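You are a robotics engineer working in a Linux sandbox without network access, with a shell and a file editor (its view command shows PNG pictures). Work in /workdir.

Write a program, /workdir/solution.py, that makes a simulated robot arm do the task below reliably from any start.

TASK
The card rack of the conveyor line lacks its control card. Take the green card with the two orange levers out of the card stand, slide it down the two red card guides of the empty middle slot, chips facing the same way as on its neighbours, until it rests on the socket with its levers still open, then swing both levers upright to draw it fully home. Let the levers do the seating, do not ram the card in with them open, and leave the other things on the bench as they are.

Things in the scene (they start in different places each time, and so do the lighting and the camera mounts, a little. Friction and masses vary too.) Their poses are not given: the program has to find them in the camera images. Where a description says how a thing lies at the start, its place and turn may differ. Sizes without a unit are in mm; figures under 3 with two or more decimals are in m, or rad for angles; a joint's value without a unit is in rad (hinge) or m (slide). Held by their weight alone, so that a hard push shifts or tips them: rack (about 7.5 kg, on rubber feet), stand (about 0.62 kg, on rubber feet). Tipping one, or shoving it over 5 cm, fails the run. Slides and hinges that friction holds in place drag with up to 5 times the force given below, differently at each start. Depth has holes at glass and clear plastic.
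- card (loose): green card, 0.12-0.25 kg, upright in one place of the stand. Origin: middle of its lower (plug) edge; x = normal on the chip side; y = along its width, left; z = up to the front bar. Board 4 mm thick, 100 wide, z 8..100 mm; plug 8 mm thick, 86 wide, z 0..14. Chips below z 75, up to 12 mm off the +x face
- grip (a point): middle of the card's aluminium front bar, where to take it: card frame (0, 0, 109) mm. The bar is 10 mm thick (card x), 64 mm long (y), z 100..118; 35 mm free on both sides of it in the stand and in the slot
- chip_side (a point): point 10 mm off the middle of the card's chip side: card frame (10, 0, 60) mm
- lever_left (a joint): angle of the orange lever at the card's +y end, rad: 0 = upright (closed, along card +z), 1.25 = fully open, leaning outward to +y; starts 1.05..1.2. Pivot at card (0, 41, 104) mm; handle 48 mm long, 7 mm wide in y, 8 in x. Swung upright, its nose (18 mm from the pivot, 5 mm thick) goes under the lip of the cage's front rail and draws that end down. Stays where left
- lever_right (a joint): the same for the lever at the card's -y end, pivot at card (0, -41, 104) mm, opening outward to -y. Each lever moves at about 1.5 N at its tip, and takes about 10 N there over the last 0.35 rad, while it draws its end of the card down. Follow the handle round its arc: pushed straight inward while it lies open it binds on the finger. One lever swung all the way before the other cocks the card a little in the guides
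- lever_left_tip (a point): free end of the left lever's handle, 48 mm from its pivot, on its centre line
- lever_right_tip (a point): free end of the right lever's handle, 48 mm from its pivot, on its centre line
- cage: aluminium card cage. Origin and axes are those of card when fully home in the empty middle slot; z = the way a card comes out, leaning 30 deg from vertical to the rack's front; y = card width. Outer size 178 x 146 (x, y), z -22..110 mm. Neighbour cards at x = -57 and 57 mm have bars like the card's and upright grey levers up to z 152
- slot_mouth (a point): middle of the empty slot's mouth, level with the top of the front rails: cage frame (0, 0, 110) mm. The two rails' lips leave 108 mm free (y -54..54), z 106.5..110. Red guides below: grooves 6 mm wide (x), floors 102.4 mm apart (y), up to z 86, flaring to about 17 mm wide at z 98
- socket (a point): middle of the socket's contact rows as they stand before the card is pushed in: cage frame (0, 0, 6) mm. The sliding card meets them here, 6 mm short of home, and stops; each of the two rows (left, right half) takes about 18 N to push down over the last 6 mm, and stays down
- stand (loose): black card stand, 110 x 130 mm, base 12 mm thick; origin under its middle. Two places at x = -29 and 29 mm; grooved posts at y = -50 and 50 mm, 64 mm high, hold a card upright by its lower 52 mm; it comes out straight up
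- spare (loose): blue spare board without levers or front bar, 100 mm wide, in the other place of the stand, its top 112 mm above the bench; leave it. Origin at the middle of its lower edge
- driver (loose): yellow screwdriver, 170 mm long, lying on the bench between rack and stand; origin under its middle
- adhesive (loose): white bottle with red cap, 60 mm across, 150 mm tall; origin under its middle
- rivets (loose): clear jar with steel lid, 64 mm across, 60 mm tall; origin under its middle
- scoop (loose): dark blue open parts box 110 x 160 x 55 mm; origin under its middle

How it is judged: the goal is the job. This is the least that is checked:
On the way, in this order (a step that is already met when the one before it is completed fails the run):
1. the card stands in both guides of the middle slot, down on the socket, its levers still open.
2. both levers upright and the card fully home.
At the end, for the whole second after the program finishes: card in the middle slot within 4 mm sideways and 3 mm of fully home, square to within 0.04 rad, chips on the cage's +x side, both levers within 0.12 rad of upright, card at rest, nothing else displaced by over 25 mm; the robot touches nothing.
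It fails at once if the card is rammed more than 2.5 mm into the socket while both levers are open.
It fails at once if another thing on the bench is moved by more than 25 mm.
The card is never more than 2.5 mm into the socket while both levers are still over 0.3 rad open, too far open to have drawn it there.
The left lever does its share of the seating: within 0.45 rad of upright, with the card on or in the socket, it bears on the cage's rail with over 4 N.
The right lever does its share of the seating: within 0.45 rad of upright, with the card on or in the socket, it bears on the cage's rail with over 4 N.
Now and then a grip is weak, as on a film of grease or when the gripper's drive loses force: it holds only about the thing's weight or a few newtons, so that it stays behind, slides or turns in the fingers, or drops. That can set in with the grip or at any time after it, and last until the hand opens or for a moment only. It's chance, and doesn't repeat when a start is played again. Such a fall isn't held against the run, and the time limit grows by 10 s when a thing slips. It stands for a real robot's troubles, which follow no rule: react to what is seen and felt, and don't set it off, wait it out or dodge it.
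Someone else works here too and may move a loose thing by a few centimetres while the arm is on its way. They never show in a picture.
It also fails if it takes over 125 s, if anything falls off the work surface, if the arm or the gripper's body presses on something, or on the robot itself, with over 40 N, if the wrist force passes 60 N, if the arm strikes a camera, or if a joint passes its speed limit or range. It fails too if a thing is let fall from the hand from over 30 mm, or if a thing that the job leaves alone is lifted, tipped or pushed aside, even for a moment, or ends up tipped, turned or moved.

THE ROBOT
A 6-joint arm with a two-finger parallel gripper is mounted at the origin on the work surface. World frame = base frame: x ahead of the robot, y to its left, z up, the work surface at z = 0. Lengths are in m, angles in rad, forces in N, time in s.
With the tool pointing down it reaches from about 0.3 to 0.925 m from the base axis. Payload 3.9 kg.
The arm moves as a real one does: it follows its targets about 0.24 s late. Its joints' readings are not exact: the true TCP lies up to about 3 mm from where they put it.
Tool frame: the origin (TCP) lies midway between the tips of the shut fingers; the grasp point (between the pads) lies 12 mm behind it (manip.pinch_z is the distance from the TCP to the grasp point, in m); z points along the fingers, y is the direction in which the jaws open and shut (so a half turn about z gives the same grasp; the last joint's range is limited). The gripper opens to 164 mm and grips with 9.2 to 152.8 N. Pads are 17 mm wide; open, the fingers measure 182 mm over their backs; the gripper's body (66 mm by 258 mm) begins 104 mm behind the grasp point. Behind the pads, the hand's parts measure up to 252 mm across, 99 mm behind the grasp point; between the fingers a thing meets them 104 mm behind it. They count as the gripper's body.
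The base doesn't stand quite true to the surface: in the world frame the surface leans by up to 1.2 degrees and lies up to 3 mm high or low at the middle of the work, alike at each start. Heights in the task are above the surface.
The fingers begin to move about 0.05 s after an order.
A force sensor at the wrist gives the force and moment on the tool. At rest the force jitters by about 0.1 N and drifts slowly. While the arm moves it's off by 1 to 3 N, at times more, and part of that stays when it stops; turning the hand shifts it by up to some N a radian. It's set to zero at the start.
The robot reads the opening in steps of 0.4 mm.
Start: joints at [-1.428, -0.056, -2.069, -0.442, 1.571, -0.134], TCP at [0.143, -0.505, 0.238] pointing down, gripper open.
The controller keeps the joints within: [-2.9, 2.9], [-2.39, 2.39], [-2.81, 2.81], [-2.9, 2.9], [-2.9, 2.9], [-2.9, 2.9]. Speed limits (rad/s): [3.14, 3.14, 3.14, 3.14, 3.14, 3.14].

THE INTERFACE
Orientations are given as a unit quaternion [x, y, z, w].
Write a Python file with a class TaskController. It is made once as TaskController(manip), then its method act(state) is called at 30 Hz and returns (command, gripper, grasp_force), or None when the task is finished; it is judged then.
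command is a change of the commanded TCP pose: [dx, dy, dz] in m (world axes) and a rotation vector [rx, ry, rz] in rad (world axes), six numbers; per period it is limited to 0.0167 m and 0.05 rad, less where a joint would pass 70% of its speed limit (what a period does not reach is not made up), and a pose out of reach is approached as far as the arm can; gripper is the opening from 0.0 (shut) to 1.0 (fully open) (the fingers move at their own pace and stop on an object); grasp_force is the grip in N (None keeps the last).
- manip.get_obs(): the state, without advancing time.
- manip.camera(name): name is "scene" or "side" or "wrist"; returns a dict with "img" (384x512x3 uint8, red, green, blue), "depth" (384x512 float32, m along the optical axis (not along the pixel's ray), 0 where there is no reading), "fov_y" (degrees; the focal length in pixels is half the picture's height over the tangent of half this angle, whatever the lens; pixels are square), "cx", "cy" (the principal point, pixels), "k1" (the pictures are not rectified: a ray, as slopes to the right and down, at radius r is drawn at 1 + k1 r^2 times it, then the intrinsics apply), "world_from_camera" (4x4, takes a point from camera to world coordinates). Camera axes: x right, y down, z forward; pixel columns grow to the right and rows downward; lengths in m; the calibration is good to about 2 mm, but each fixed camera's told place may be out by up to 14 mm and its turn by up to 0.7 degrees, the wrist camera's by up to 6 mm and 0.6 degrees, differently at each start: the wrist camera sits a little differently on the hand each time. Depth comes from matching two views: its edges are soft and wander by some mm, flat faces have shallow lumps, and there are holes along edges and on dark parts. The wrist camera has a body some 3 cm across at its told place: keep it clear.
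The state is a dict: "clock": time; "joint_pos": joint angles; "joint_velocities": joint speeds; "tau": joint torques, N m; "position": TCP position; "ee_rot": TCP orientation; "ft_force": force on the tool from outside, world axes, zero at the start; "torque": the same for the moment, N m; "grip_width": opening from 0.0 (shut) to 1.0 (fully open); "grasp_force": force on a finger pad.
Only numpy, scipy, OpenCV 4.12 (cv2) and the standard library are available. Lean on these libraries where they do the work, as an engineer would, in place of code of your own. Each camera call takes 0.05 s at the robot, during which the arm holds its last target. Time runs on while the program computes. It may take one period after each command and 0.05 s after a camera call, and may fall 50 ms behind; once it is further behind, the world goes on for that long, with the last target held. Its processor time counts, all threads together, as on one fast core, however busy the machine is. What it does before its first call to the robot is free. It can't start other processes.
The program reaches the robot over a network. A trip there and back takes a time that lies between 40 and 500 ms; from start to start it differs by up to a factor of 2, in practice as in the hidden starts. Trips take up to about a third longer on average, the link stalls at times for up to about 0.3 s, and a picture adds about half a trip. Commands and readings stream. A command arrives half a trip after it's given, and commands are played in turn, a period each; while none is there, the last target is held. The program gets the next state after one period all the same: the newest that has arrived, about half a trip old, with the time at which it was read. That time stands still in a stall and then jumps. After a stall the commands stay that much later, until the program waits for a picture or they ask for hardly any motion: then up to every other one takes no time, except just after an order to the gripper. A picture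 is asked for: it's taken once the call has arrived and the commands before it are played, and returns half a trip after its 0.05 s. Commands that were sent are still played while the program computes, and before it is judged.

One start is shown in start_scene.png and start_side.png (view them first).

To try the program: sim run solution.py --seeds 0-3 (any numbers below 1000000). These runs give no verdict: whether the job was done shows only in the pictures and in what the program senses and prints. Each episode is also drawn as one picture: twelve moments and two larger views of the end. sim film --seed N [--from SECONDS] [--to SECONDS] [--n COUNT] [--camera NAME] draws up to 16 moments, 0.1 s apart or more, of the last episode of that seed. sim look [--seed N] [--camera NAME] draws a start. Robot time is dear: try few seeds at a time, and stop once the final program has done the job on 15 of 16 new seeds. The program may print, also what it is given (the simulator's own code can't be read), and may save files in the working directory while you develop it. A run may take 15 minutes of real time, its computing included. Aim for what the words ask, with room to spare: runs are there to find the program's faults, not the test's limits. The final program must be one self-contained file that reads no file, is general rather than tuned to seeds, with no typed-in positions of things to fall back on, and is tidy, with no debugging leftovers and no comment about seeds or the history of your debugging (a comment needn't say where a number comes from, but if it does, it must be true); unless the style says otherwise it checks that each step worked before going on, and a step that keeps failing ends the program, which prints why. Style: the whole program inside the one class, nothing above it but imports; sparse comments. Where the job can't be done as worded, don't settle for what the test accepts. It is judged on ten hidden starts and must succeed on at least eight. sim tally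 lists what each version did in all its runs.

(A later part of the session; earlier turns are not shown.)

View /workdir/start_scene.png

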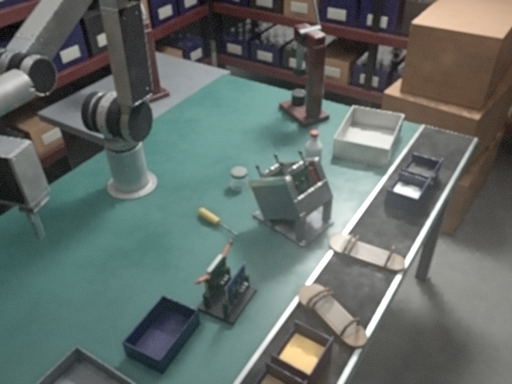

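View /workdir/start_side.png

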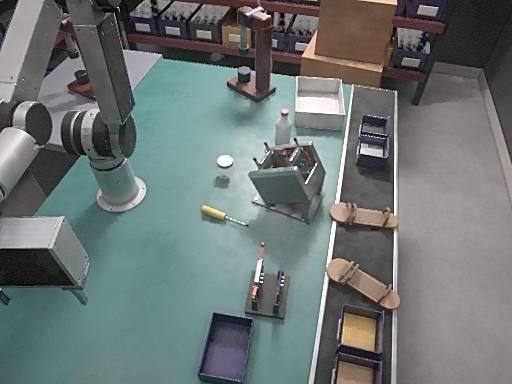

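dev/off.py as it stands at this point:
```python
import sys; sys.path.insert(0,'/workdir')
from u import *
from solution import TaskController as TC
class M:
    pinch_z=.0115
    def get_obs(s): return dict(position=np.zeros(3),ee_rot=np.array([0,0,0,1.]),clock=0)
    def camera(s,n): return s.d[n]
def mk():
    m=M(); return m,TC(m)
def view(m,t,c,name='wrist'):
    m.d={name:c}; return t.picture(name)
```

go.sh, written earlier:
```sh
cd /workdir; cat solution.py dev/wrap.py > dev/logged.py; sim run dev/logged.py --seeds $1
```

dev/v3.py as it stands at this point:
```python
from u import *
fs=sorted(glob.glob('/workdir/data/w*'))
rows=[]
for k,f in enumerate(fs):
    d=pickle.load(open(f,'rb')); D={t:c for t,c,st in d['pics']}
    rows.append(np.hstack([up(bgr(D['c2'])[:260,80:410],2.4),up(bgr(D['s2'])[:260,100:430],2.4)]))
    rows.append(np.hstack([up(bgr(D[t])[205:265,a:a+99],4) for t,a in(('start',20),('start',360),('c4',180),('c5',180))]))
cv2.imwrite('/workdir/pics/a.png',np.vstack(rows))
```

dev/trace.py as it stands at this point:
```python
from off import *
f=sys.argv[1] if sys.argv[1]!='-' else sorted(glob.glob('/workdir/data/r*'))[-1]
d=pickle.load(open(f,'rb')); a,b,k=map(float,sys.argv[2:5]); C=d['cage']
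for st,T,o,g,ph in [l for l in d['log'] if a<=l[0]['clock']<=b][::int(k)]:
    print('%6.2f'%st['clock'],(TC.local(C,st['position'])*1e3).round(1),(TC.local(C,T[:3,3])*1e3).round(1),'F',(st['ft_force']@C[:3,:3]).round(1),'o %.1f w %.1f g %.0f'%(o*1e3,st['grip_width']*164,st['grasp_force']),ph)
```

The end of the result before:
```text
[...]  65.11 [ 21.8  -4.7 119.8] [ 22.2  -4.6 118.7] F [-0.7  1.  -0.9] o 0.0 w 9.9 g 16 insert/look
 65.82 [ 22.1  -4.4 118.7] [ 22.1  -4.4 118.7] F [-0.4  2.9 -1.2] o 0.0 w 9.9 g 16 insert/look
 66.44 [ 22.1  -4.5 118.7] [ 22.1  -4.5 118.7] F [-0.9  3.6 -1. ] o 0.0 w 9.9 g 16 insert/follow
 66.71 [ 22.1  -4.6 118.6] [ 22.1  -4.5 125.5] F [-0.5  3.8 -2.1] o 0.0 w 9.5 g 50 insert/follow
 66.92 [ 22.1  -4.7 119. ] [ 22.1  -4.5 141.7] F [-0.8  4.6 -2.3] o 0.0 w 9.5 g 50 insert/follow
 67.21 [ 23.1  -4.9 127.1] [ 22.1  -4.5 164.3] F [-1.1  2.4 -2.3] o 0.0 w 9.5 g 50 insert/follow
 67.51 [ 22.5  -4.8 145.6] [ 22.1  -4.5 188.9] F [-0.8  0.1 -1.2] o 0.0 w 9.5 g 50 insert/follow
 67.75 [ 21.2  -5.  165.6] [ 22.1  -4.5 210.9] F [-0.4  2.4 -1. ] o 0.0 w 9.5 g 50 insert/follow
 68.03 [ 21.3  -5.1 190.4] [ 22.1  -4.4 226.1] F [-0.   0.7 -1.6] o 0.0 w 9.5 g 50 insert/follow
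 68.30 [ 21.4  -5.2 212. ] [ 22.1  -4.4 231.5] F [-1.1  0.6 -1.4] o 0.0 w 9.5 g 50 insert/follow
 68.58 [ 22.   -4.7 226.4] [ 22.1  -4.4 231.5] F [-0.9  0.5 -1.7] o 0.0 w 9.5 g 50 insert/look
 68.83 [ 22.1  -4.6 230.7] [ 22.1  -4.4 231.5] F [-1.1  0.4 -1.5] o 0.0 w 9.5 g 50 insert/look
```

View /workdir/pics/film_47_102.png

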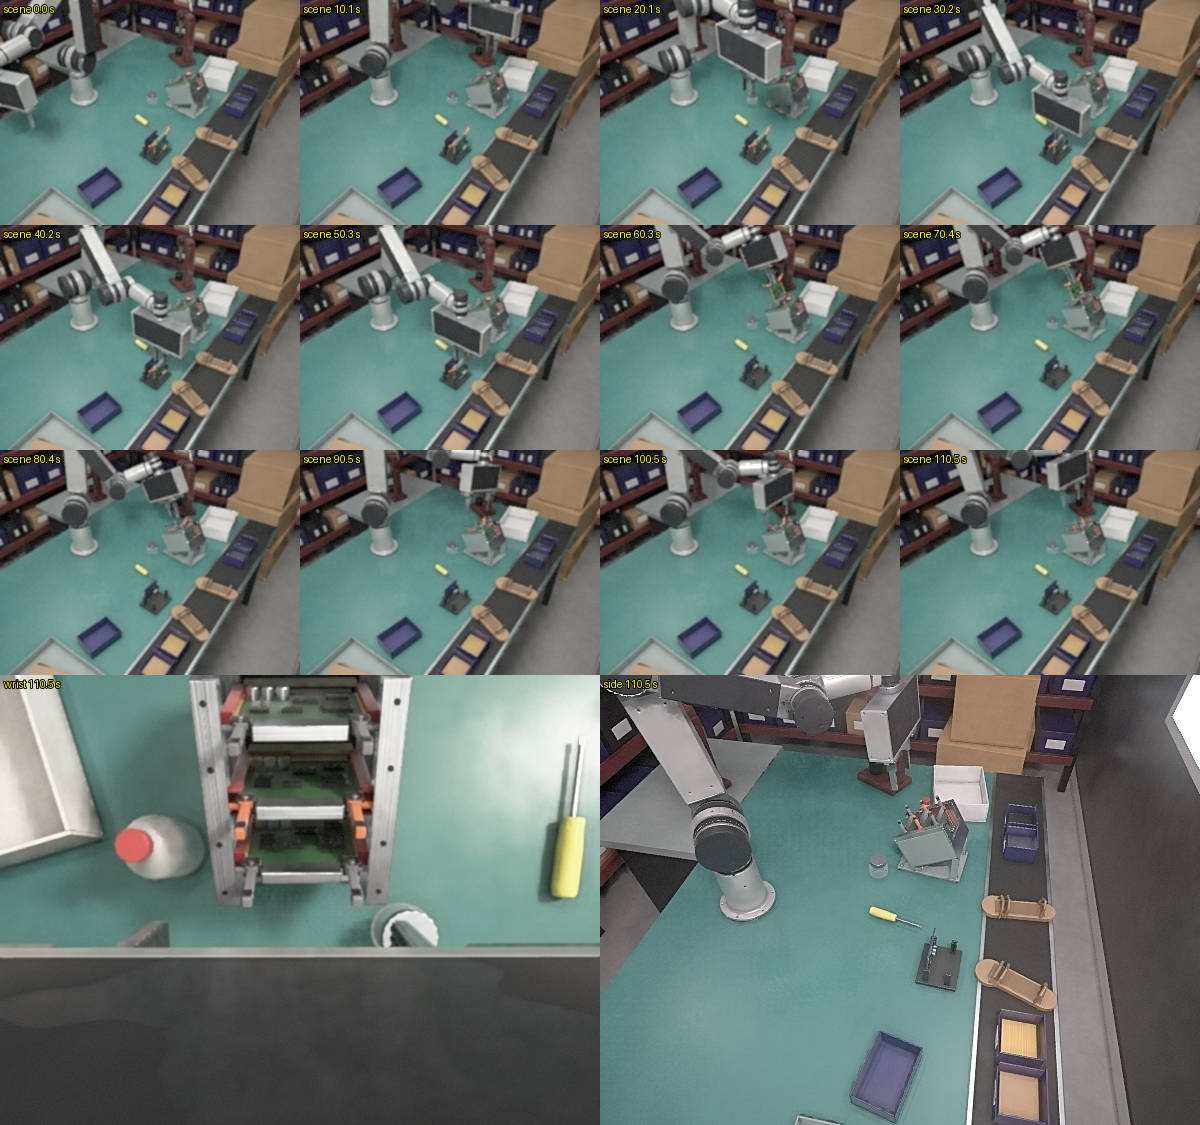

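```bash
cd /workdir/dev; md5sum ../solution.py; cat > brief.sh <<'E'
bash /workdir/dev/go.sh $1 > /workdir/data/out_$1.txt
grep -E "^seed.*(ran|stopped)|peaks|WEAK|LOST|GUARD|slipped True|None$|None None|False \[|Done|Stopped|Error|file|grasp x|end inspect|levers|end (insert|squeeze|pick)|^ +0\.0.*card" /workdir/data/out_$1.txt | grep -v "slipped False" | cut -c1-190
E
bash brief.sh 200-203; bash brief.sh 204-207
```

```text
2bb114d2401544bcf40bead7098edc35  ../solution.py
seed 200: ran (82.73 s, 0.72 s of it while the program computed)
  peaks (forces smoothed over 0.04 s; joint_speed as a share of its limit): {'wrist_N': 12.2, 'joint_speed': 0.42}
    0.09   25.7 card [561.9 -85.7 127.6] [ 0.9411 -0.3382  0.006 ]
    0.00   27.7 card [562.4 -85.3 127.1] [ 0.9412 -0.3378  0.0085]
      27.7 grasp x [0. 1. 0.] z [ 0.  0. -1.]
      35.3 end pick True maxF 4.6
      50.0 end insert None maxF 4.4
      54.8 end inspect 0.006536331283206326 maxF 2.4
      54.8 levers [1.108 1.119]
      70.8 end inspect 0.0064205201881339935 maxF 3.1
      70.8 levers [0.542 0.582]
      79.4 end squeeze None maxF 10.4
      81.1 end inspect 0.0008943564001331478 maxF 3.0
      81.1 levers [-0.016  0.007]
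    Done: the card is home and both levers are upright.
    file /workdir/data/r15506994.pkl maxq [1.43 0.4  2.35 1.59 1.92 2.1 ]
seed 201: ran (80.92 s, 0.69 s of it while the program computed)
  peaks (forces smoothed over 0.04 s; joint_speed as a share of its limit): {'wrist_N': 9.64, 'joint_speed': 0.44}
    0.06   24.6 card [538.  -53.  126.1] [0.8227 0.5685 0.0013]
    0.00   26.4 card [538.4 -52.5 126. ] [0.8282 0.5604 0.0032]
      26.4 grasp x [0. 1. 0.] z [ 0.  0. -1.]
      33.7 end pick True maxF 4.3
      48.5 end insert None maxF 4.0
      53.1 end inspect 0.00641745626980933 maxF 2.1
      53.1 levers [1.048 1.211]
      69.0 end inspect 0.0060614544711658225 maxF 3.5
      69.0 levers [0.567 0.561]
      77.7 end squeeze None maxF 9.8
      79.4 end inspect 0.0006947384251363986 maxF 2.8
      79.4 levers [-0.025 -0.013]
    Done: the card is home and both levers are upright.
    file /workdir/data/r15509022.pkl maxq [1.43 0.45 2.59 1.79 1.92 2.69]
seed 202: ran (77.63 s, 0.78 s of it while the program computed)
  peaks (forces smoothed over 0.04 s; joint_speed as a share of its limit): {'wrist_N': 13.14, 'joint_speed': 0.43}
    0.07   23.0 card [523.2 -66.5 126.7] [0.9858 0.168  0.0039]
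    0.00   24.9 card [524.1 -65.4 126.4] [0.9868 0.1621 0.0059]
      24.9 grasp x [0. 1. 0.] z [ 0.  0. -1.]
      31.8 end pick True maxF 4.1
      45.4 end insert None maxF 3.8
      50.0 end inspect 0.006114812366558531 maxF 2.2
      50.0 levers [1.105 1.177]
      65.5 end inspect 0.006503247286345923 maxF 4.7
      65.5 levers [0.595 0.648]
      74.4 end squeeze None maxF 11.4
      76.1 end inspect 0.0007151818520472197 maxF 2.7
      76.1 levers [-0.036 -0.03 ]
    Done: the card is home and both levers are upright.
    file /workdir/data/r15505203.pkl maxq [1.43 0.5  2.64 1.94 1.93 2.25]
seed 203: ran (82.66 s, 0.68 s of it while the program computed)
  peaks (forces smoothed over 0.04 s; joint_speed as a share of its limit): {'wrist_N': 15.05, 'joint_speed': 0.43}
    0.08   24.7 card [ 570.3 -239.2  127.2] [ 0.9259 -0.3778  0.0055]
    0.00   26.6 card [ 570.5 -238.7  126.6] [ 0.9248 -0.3803  0.0082]
      26.6 grasp x [0. 1. 0.] z [ 0.  0. -1.]
      35.3 end pick True maxF 4.9
      47.3 slipped True w 0.0099
      50.3 end insert None maxF 3.3
      55.0 end inspect 0.006389271616179498 maxF 2.5
      55.0 levers [1.033 1.149]
      70.6 end inspect 0.006390478048413556 maxF 4.5
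      70.6 levers [0.525 0.617]
      79.5 end squeeze None maxF 10.0
      81.2 end inspect 0.001104481171318089 maxF 3.6
      81.2 levers [-0.03  -0.018]
    Done: the card is home and both levers are upright.
    file /workdir/data/r15509791.pkl maxq [1.43 0.4  2.41 1.66 1.93 2.03]
seed 204: ran (79.53 s, 0.79 s of it while the program computed)
  peaks (forces smoothed over 0.04 s; joint_speed as a share of its limit): {'wrist_N': 13.83, 'joint_speed': 0.43}
    0.08   23.8 card [ 534.3 -246.8  126.5] [ 0.9998 -0.0169  0.0044]
    0.00   25.6 card [ 534.9 -246.4  126.2] [ 0.9999 -0.0134  0.0067]
      25.6 grasp x [ 0.      0.9888 -0.1494] z [ 0.     -0.1494 -0.9888]
      32.5 end pick True maxF 4.3
      47.2 end insert None maxF 3.9
      51.7 end inspect 0.006319756830491824 maxF 2.6
      51.7 levers [1.073 1.122]
      67.4 end inspect 0.006295985898435039 maxF 4.2
      67.4 levers [0.547 0.64 ]
      76.3 end squeeze None maxF 9.2
      78.0 end inspect 0.0009240808057105199 maxF 2.7
      78.0 levers [-0.039 -0.002]
    Done: the card is home and both levers are upright.
    file /workdir/data/r15557001.pkl maxq [1.43 0.57 2.67 1.77 1.92 2.34]
seed 205: ran (87.06 s, 0.79 s of it while the program computed)
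  peaks (forces smoothed over 0.04 s; joint_speed as a share of its limit): {'wrist_N': 11.67, 'joint_speed': 0.43}
    0.07   26.2 card [ 589.8 -160.6  127.4] [ 0.7791 -0.6268  0.0068]
    0.00   28.2 card [ 590.  -160.9  126.8] [ 0.7776 -0.6287  0.0089]
      28.2 grasp x [0. 1. 0.] z [ 0.  0. -1.]
      37.8 end pick True maxF 4.0
      53.5 end insert None maxF 3.2
      58.5 end inspect 0.006584331590484271 maxF 2.7
      58.5 levers [1.063 1.051]
      75.0 end inspect 0.006292415176991084 maxF 4.2
      75.0 levers [0.572 0.572]
      83.6 end squeeze None maxF 11.8
      85.5 end inspect 0.0007393188311458077 maxF 2.7
      85.5 levers [-0.017 -0.008]
    Done: the card is home and both levers are upright.
    file /workdir/data/r15561055.pkl maxq [1.43 0.47 2.61 1.72 1.91 2.12]
seed 206: ran (85.07 s, 0.74 s of it while the program computed)
  peaks (forces smoothed over 0.04 s; joint_speed as a share of its limit): {'wrist_N': 10.74, 'joint_speed': 0.43}
    0.07   26.9 card [ 584.5 -144.5  126.9] [0.921  0.3895 0.0027]
    0.00   29.0 card [ 584.8 -144.2  126.8] [0.9196 0.3927 0.0059]
      29.0 grasp x [0. 1. 0.] z [ 0.  0. -1.]
      36.7 end pick True maxF 4.6
      51.8 end insert None maxF 3.5
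      56.6 end inspect 0.006409709663561719 maxF 3.2
      56.6 levers [1.145 1.086]
      72.9 end inspect 0.006484168076741154 maxF 3.3
      72.9 levers [0.582 0.564]
      81.6 end squeeze None maxF 10.1
      83.4 end inspect 0.0008087170634315521 maxF 3.0
      83.4 levers [-0.004 -0.023]
    Done: the card is home and both levers are upright.
    file /workdir/data/r15560151.pkl maxq [1.43 0.38 2.44 1.68 1.92 2.58]
seed 207: ran (94.09 s, 0.96 s of it while the program computed)
  peaks (forces smoothed over 0.04 s; joint_speed as a share of its limit): {'wrist_N': 11.55, 'joint_speed': 0.44}; upsets: ['rack was moved 16 mm at 43.1 s']
    0.07   25.9 card [ 565.2 -287.7  127.2] [ 0.8648 -0.502   0.0061]
    0.00   27.9 card [ 566.  -287.9  126.5] [ 0.865  -0.5018  0.0081]
      27.9 grasp x [ 0.      0.995  -0.0998] z [ 0.     -0.0998 -0.995 ]
      35.5 end pick True maxF 5.0
      61.0 end insert None maxF 5.7
      65.8 end inspect 0.006842790768241472 maxF 2.5
      65.8 levers [1.168 1.067]
      82.0 end inspect 0.006501042953179284 maxF 4.6
      82.0 levers [0.568 0.576]
      90.7 end squeeze None maxF 11.7
      92.5 end inspect 0.0006255860847634159 maxF 3.2
      92.5 levers [-0.014 -0.007]
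    Done: the card is home and both levers are upright.
    file /workdir/data/r15564478.pkl maxq [1.43 0.58 2.68 1.86 1.92 1.8 ]
```

```bash
cd /workdir/dev; bash brief.sh 208-211; grep -A32 "seed 203: ran" ../data/out_200-203.txt | tail -22; cd /workdir; sim run solution.py --seeds 212-215
```

```text
seed 208: ran (81.04 s, 0.71 s of it while the program computed)
  peaks (forces smoothed over 0.04 s; joint_speed as a share of its limit): {'wrist_N': 11.29, 'joint_speed': 0.43}
    0.08   24.6 card [ 641. -247.  127.] [ 0.9927 -0.1207  0.007 ]
    0.00   26.4 card [ 641.5 -246.7  126.3] [ 0.9927 -0.1205  0.0088]
      26.4 grasp x [0. 1. 0.] z [ 0.  0. -1.]
      33.5 end pick True maxF 4.6
      49.0 end insert None maxF 4.2
      53.4 end inspect 0.006429294633947452 maxF 2.5
      53.4 levers [1.115 1.114]
      69.2 end inspect 0.006420954825270317 maxF 3.6
      69.2 levers [0.613 0.602]
      77.9 end squeeze None maxF 10.1
      79.5 end inspect 0.0008486580192663407 maxF 3.4
      79.5 levers [-0.011  0.003]
    Done: the card is home and both levers are upright.
    file /workdir/data/r15617637.pkl maxq [1.43 0.58 2.66 1.89 1.92 2.09]
seed 209: ran (77.78 s, 0.79 s of it while the program computed)
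  peaks (forces smoothed over 0.04 s; joint_speed as a share of its limit): {'wrist_N': 14.65, 'joint_speed': 0.46}
    0.08   22.1 card [530.3 141.9 127.7] [0.9648 0.2628 0.0075]
    0.00   23.9 card [531.  142.9 126.6] [0.9639 0.2661 0.01  ]
      23.9 grasp x [ 0.     -0.7317 -0.6816] z [-0.      0.6816 -0.7317]
      31.3 end pick True maxF 3.7
      45.8 end insert None maxF 4.3
      50.5 end inspect 0.006562851255633301 maxF 2.8
      50.5 levers [1.039 1.035]
      66.2 end inspect 0.006429003124222052 maxF 3.4
      66.2 levers [0.504 0.569]
      74.6 end squeeze None maxF 11.7
      76.2 end inspect 0.000849121873344405 maxF 2.5
      76.2 levers [-0.044  0.018]
    Done: the card is home and both levers are upright.
    file /workdir/data/r15617133.pkl maxq [1.43 0.69 2.65 0.74 2.43 1.75]
seed 210: ran (80.29 s, 0.74 s of it while the program computed)
  peaks (forces smoothed over 0.04 s; joint_speed as a share of its limit): {'wrist_N': 13.91, 'joint_speed': 0.44}
    0.06   22.5 card [635.  161.4 129.1] [0.9491 0.3149 0.0094]
    0.00   24.2 card [635.4 162.3 128. ] [0.9482 0.3175 0.0113]
      24.2 grasp x [ 0. -1. -0.] z [-0.  0. -1.]
      32.9 end pick True maxF 4.1
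      47.9 end insert None maxF 2.9
      52.3 end inspect 0.006215829335679476 maxF 2.2
      52.3 levers [1.092 1.193]
      68.0 end inspect 0.006221072421121215 maxF 3.7
      68.0 levers [0.558 0.646]
      77.0 end squeeze None maxF 10.0
      78.8 end inspect 0.0005464556312429203 maxF 2.6
      78.8 levers [-0.025 -0.027]
    Done: the card is home and both levers are upright.
    file /workdir/data/r15619038.pkl maxq [1.43 0.53 2.54 1.59 2.02 2.27]
seed 211: ran (80.2 s, 0.74 s of it while the program computed)
  peaks (forces smoothed over 0.04 s; joint_speed as a share of its limit): {'wrist_N': 14.4, 'joint_speed': 0.44}
    0.08   23.6 card [573.9 -28.2 126.7] [0.966  0.2587 0.0044]
    0.00   25.4 card [574.3 -27.3 126.2] [0.967  0.2548 0.0075]
      25.4 grasp x [0. 1. 0.] z [ 0.  0. -1.]
      33.9 end pick True maxF 4.6
      48.0 end insert None maxF 4.7
      52.6 end inspect 0.006171091185013314 maxF 2.4
      52.6 levers [1.176 1.202]
      68.1 end inspect 0.0062544771681433825 maxF 4.2
      68.1 levers [0.571 0.633]
      77.0 end squeeze None maxF 10.7
      78.7 end inspect 0.00043608820061401266 maxF 3.1
      78.7 levers [-0.048  0.002]
    Done: the card is home and both levers are upright.
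    file /workdir/data/r15619944.pkl maxq [1.43 0.39 2.53 1.82 1.92 2.22]
      26.6 grasp x [0. 1. 0.] z [ 0.  0. -1.]
      29.3 fit True (array([-0.3,  0.1,  3. ]), array([1.08, 1.18]))
      33.7 fit True (array([0.2, 0.2, 2.3]), array([1.08, 1.18]))
      35.3 fit True (array([ 0.2, -0. ,  5.5]), array([1.08, 1.18]))
      35.3 slipped False w 0.0095
      35.3 end pick True maxF 4.9
      40.2 end carry None maxF 5.2
      41.7 track 4 True [ 1.1  0.5 -2.4]
      41.7 fit True (array([0.3, 0.1, 8.9]), array([1.08, 1.18]))
      41.7 slipped False w 0.0095
      47.3 fit True (array([ 0.2, -3.4, -1.9]), array([1.08, 1.18]))
      47.3 slipped True w 0.0099
      47.3 track 4 True [-0.5  0.2  1. ]
      50.3 end touch_down None maxF 2.5
      50.3 end insert None maxF 3.3
      51.9 end let_go None maxF 2.2
      55.0 track 8 True [-0.  -0.8  0.3]
      55.0 end inspect 0.006389271616179498 maxF 2.5
      55.0 levers [1.033 1.149]
      57.0 track 4 True [-0.4  0.6  2.7]
      61.8 end raise_lever None maxF 5.6
      64.0 track 4 True [ 0.1 -0.  -2.2]
seed 212: ran (84.62 s, 0.37 s of it while the program computed)
  peaks (forces smoothed over 0.04 s; joint_speed as a share of its limit): {'wrist_N': 16.82, 'joint_speed': 0.45}
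  printed:
    Done: the card is home and both levers are upright.
seed 213: ran (98.86 s, 0.45 s of it while the program computed)
  peaks (forces smoothed over 0.04 s; joint_speed as a share of its limit): {'wrist_N': 12.08, 'joint_speed': 0.45}
  printed:
    Done: the card is home and both levers are upright.
seed 214: ran (80.8 s, 0.34 s of it while the program computed)
  peaks (forces smoothed over 0.04 s; joint_speed as a share of its limit): {'wrist_N': 11.98, 'joint_speed': 0.43}
  printed:
    Done: the card is home and both levers are upright.
seed 215: ran (91.77 s, 0.44 s of it while the program computed)
  peaks (forces smoothed over 0.04 s; joint_speed as a share of its limit): {'wrist_N': 9.14, 'joint_speed': 0.43}; upsets: ['rack was moved 25 mm at 42.3 s']
  printed:
    Done: the card is home and both levers are upright.
seed 212 drawn, picture: /workdir/pics/film_63_212.png
seed 213 drawn, picture: /workdir/pics/film_63_213.png
seed 214 drawn, picture: /workdir/pics/film_63_214.png
seed 215 drawn, picture: /workdir/pics/film_63_215.png
4 run
```

```bash
cd /workdir/dev; cat > fin.py <<'E'
from off import *
ims=[]
for s in range(200,216):
    im=cv2.imread(sorted(glob.glob(f'/workdir/pics/film_*_{s}.png'))[-1])[675:975,100:500].copy(); cv2.putText(im,str(s),(5,290),0,.7,(0,255,255),2); ims.append(im)
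cv2.imwrite('/workdir/pics/a.png',np.vstack([np.hstack(ims[i:i+4]) for i in range(0,16,4)]))
for f in sorted(glob.glob('/workdir/data/r*'))[-12:]:
    d=pickle.load(open(f,'rb')); z=d['cage'][:3,2]
    L=[l[0] for l in d['log'] if 'squeeze' in l[4]]; w=np.array([s['grip_width']*164 for s in L]); F=np.array([s['ft_force']@z for s in L]); g=np.array([s['grasp_force'] for s in L]); k=w.argmin()
    F-=np.median(F[:k][w[:k]>160]); a=np.arange(len(w))<k
    P=[l for l in d['log'] if l[4].startswith('pick')]; closes=sum(p[2]>0 and q[2]==0 for p,q in zip(P,P[1:]))
    T=[l[0]['ft_force']@z for l in d['log'] if 'touch_down' in l[4] or 'let_go' in l[4]]
    print(f[-12:-4],'push open %.1f closing %.1f pad %.1f minw %.1f closes %d touch %.1f'%(F[a&(w>117)].max(),F[a&(w<=117)].max(),np.median(g[a&(w<108)&(w>92)]),w.min(),closes,max(T)-T[0]))
E
python3 fin.py; cd ..; sim tally; md5sum solution.py; sim film --seed 213 --from 24 --to 58 --n 16 --camera wrist
```

View /workdir/pics/a.png

```text
15505203 push open 1.9 closing 11.4 pad 10.9 minw 85.9 closes 1 touch 1.9
15506994 push open 1.0 closing -0.1 pad 9.6 minw 85.9 closes 1 touch 7.8
15509022 push open 2.8 closing 9.7 pad 9.3 minw 85.5 closes 1 touch 2.2
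15509791 push open 3.1 closing 1.6 pad 9.6 minw 85.9 closes 2 touch 3.0
15557001 push open 5.0 closing 6.1 pad 9.9 minw 85.5 closes 1 touch 1.9
15560151 push open 2.2 closing 9.5 pad 10.1 minw 85.9 closes 1 touch 2.0
15561055 push open 2.1 closing 11.0 pad 10.4 minw 85.9 closes 2 touch 3.7
15564478 push open 2.2 closing 11.5 pad 8.5 minw 85.5 closes 1 touch 1.8
15617133 push open 1.3 closing 11.3 pad 7.6 minw 85.9 closes 1 touch 14.9
15617637 push open 2.1 closing 10.1 pad 10.8 minw 85.9 closes 1 touch 2.3
15619038 push open 1.4 closing 0.0 pad 11.3 minw 85.5 closes 2 touch 2.3
15619944 push open 2.4 closing 8.0 pad 10.1 minw 85.9 closes 2 touch 2.2
version 1, dev/cap0.py: 4 runs, on seeds 0-3; peak wrist force 0 N, highest fall 0 mm, largest shift of a thing to be left alone 0 mm
version 2, dev/cap1.py: 2 runs, on seeds 1-2; peak wrist force 3 N, highest fall 0 mm, largest shift of a thing to be left alone 0 mm
version 3, dev/cap0.py: 16 runs, on seeds 4-19; peak wrist force 0 N, highest fall 0 mm, largest shift of a thing to be left alone 0 mm
version 4, dev/logged.py: 1 runs, on seeds 1; peak wrist force 13 N, highest fall 0 mm, largest shift of a thing to be left alone 0 mm
version 5, dev/logged.py: 2 runs, on seeds 6,12; peak wrist force 26 N, highest fall 0 mm, largest shift of a thing to be left alone 0 mm
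version 6, dev/logged.py: 3 runs, on seeds 4-5,7; peak wrist force 17 N, highest fall 0 mm, largest shift of a thing to be left alone 1 mm
version 7, dev/logged.py: 7 runs, on seeds 8-11,13-15; peak wrist force 4 N, highest fall 0 mm, largest shift of a thing to be left alone 0 mm
version 8, dev/logged.py: 4 runs, on seeds 8-9,11,13; peak wrist force 27 N, highest fall 0 mm, largest shift of a thing to be left alone 1 mm
version 9, dev/logged.py: 4 runs, on seeds 8,11,13,15; peak wrist force 31 N, highest fall 0 mm, largest shift of a thing to be left alone 0 mm
version 10, dev/logged.py: 4 runs, on seeds 100-103; peak wrist force 17 N, highest fall 0 mm, largest shift of a thing to be left alone 1 mm
version 11, dev/logged.py: 12 runs, on seeds 200-211; peak wrist force 15 N, highest fall 0 mm, largest shift of a thing to be left alone 1 mm
version 12, solution.py as it stands: 4 runs, on seeds 212-215; peak wrist force 17 N, highest fall 0 mm, largest shift of a thing to be left alone 1 mm
2bb114d2401544bcf40bead7098edc35  solution.py
picture: /workdir/pics/part_0_213.png
```

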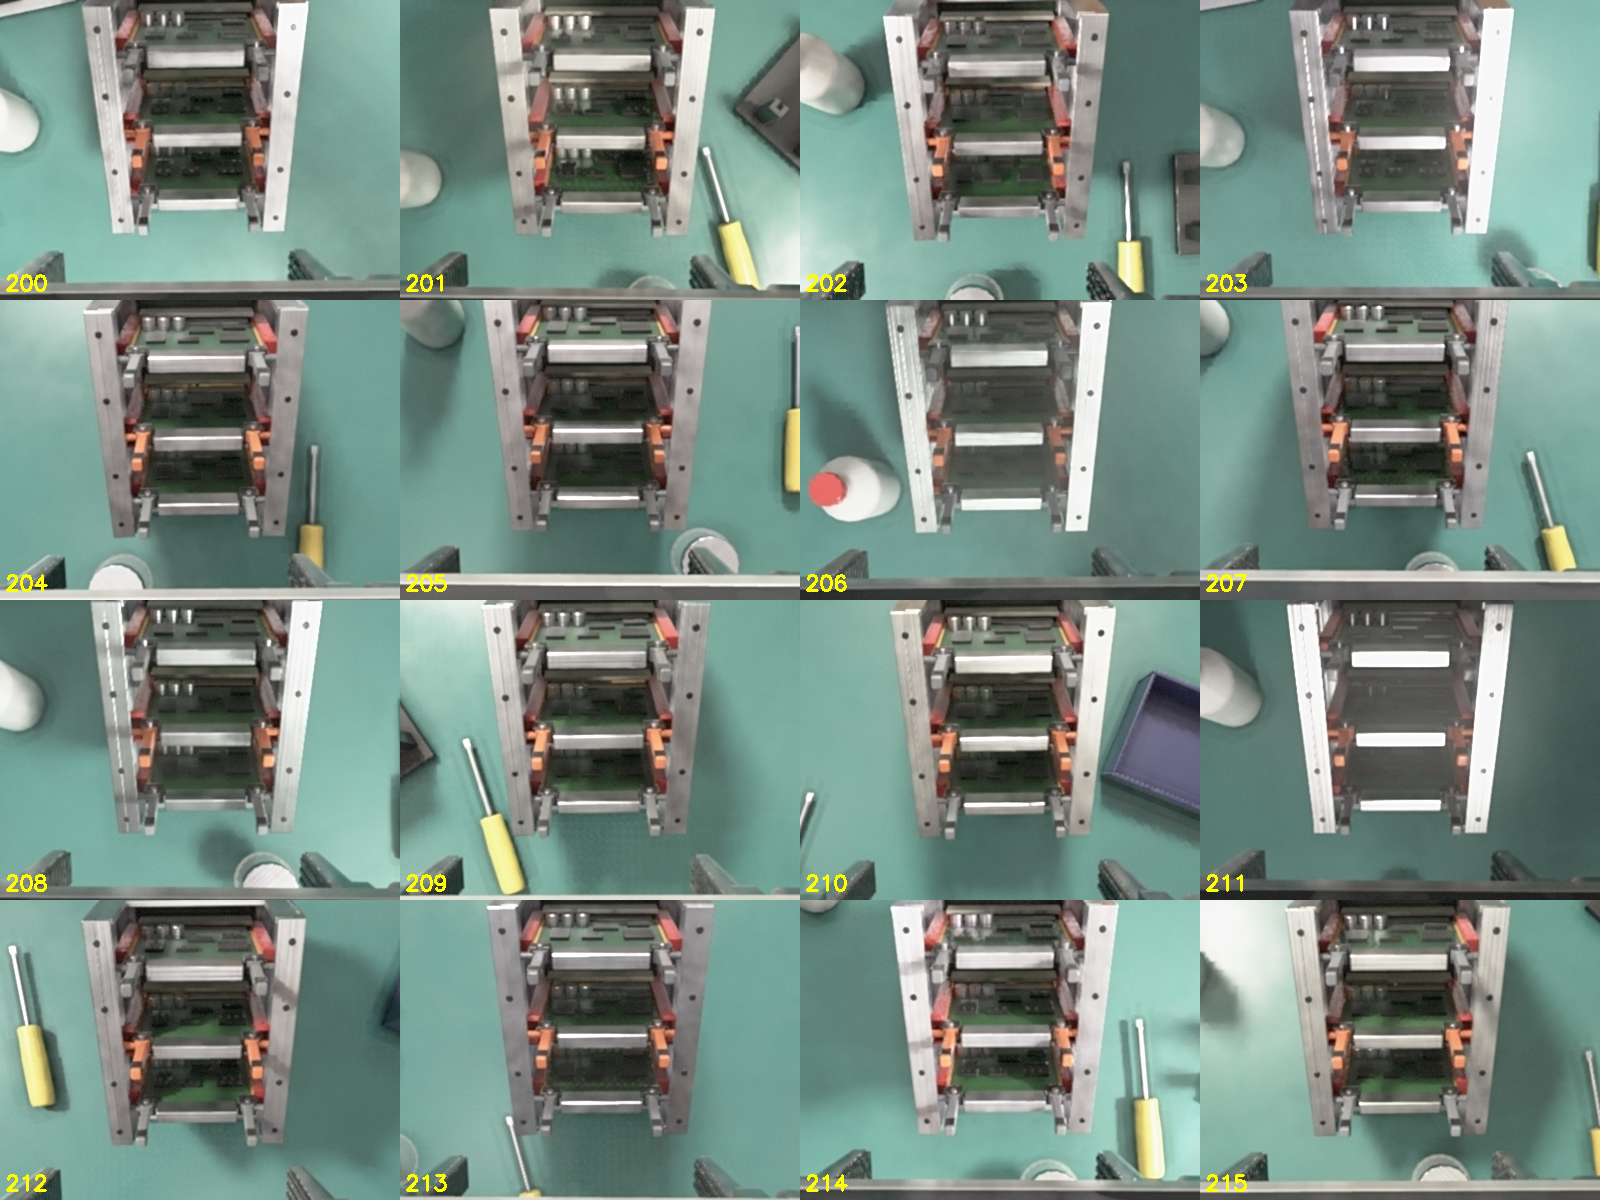

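View /workdir/pics/part_0_213.png

```bash
cd /workdir; grep -n "#" solution.py; grep -n -i -E "seed|open\(|pickle" solution.py; sed -n 1,25p solution.py; grep -A40 "seed 207: ran" data/out_204-207.txt | grep -E "track|GUARD|insert"
```

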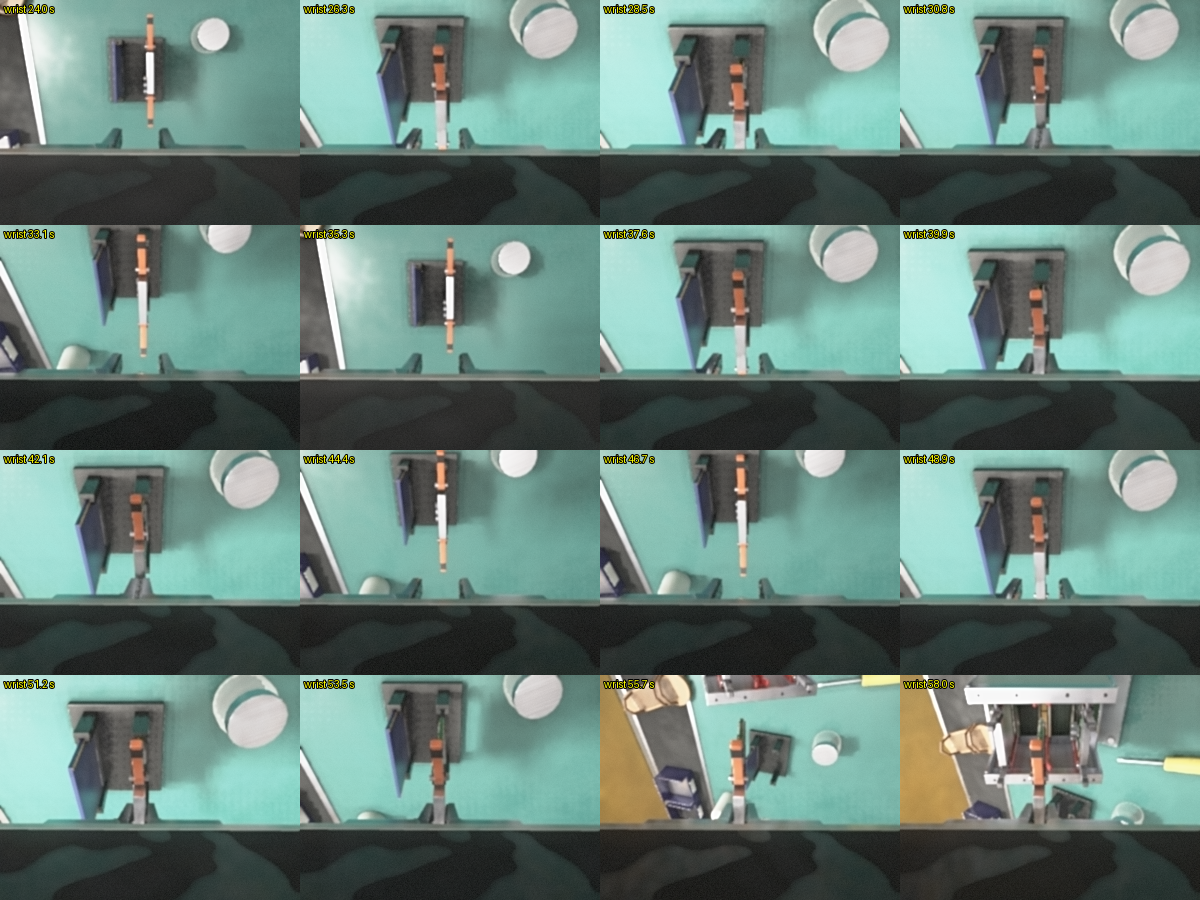

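```text
54:    # Geometry
106:    # Motion
180:    # Pictures
276:    # The cage
408:    # The card
682:    # The levers
708:            # The points lie on the handle's upper face, which is off its centre line when it leans.
754:                # The arm lags the fingers, so it is sent ahead; it also yields along the slot.
import cv2
import numpy as np
from scipy import ndimage
from scipy.optimize import least_squares
from scipy.spatial.transform import Rotation


class TaskController:
    """Moves the control card from its stand into the rack and seats it with its levers.

    Poses are 4x4 matrices, lengths in m. The job is a generator that yields one command a period.
    """

    RATE, LAST_TRY = 30, 116.0
    JAWS, AJAR = 0.164, 0.036
    SHOULDER, UPPER_ARM, FOREARM, WRIST, HAND, SIDE_STEP = 0.2736, 0.423, 0.3556, 0.2226, 0.3052, 0.0704
    JOINT_RANGE = np.array([2.9, 2.39, 2.81, 2.9, 2.9, 2.9])
    LEAN, MOUTH, SOCKET = np.radians(30), 0.110, 0.006
    SCREWS = np.array([[x, y, 0.110] for x in (-0.075, -0.03, 0.03, 0.075) for y in (-0.064, 0.064)])
    GRIP, BAR_TOP, PIVOT, HANDLE, HALF_HANDLE = 0.109, 0.118, (0.041, 0.104), 0.048, 0.0035
    STAND_BASE = 0.012
    CLEAR_HEIGHT, HOVER = 0.29, 0.135
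    LEVER_PITCH, LEVER_ROLL, LEVER_RAISED = 0.4, 0.35, 0.45

    class Stop(Exception):
      42.2 track 4 True [ 1.2  0.5 -2.2]
      47.9 track 4 True [15.8  2.3  1. ]
      51.6 track 3 True [ 0.6 -0.5 -0.6]
      57.6 track 4 True [-0.8  0.6 -0.2]
      61.0 end insert None maxF 5.7
      65.8 track 8 True [ 0.  -0.8  1.8]
      67.9 track 5 True [0.1 0.1 0.2]
      75.2 track 5 True [-0.4  0.2 -0.7]
```

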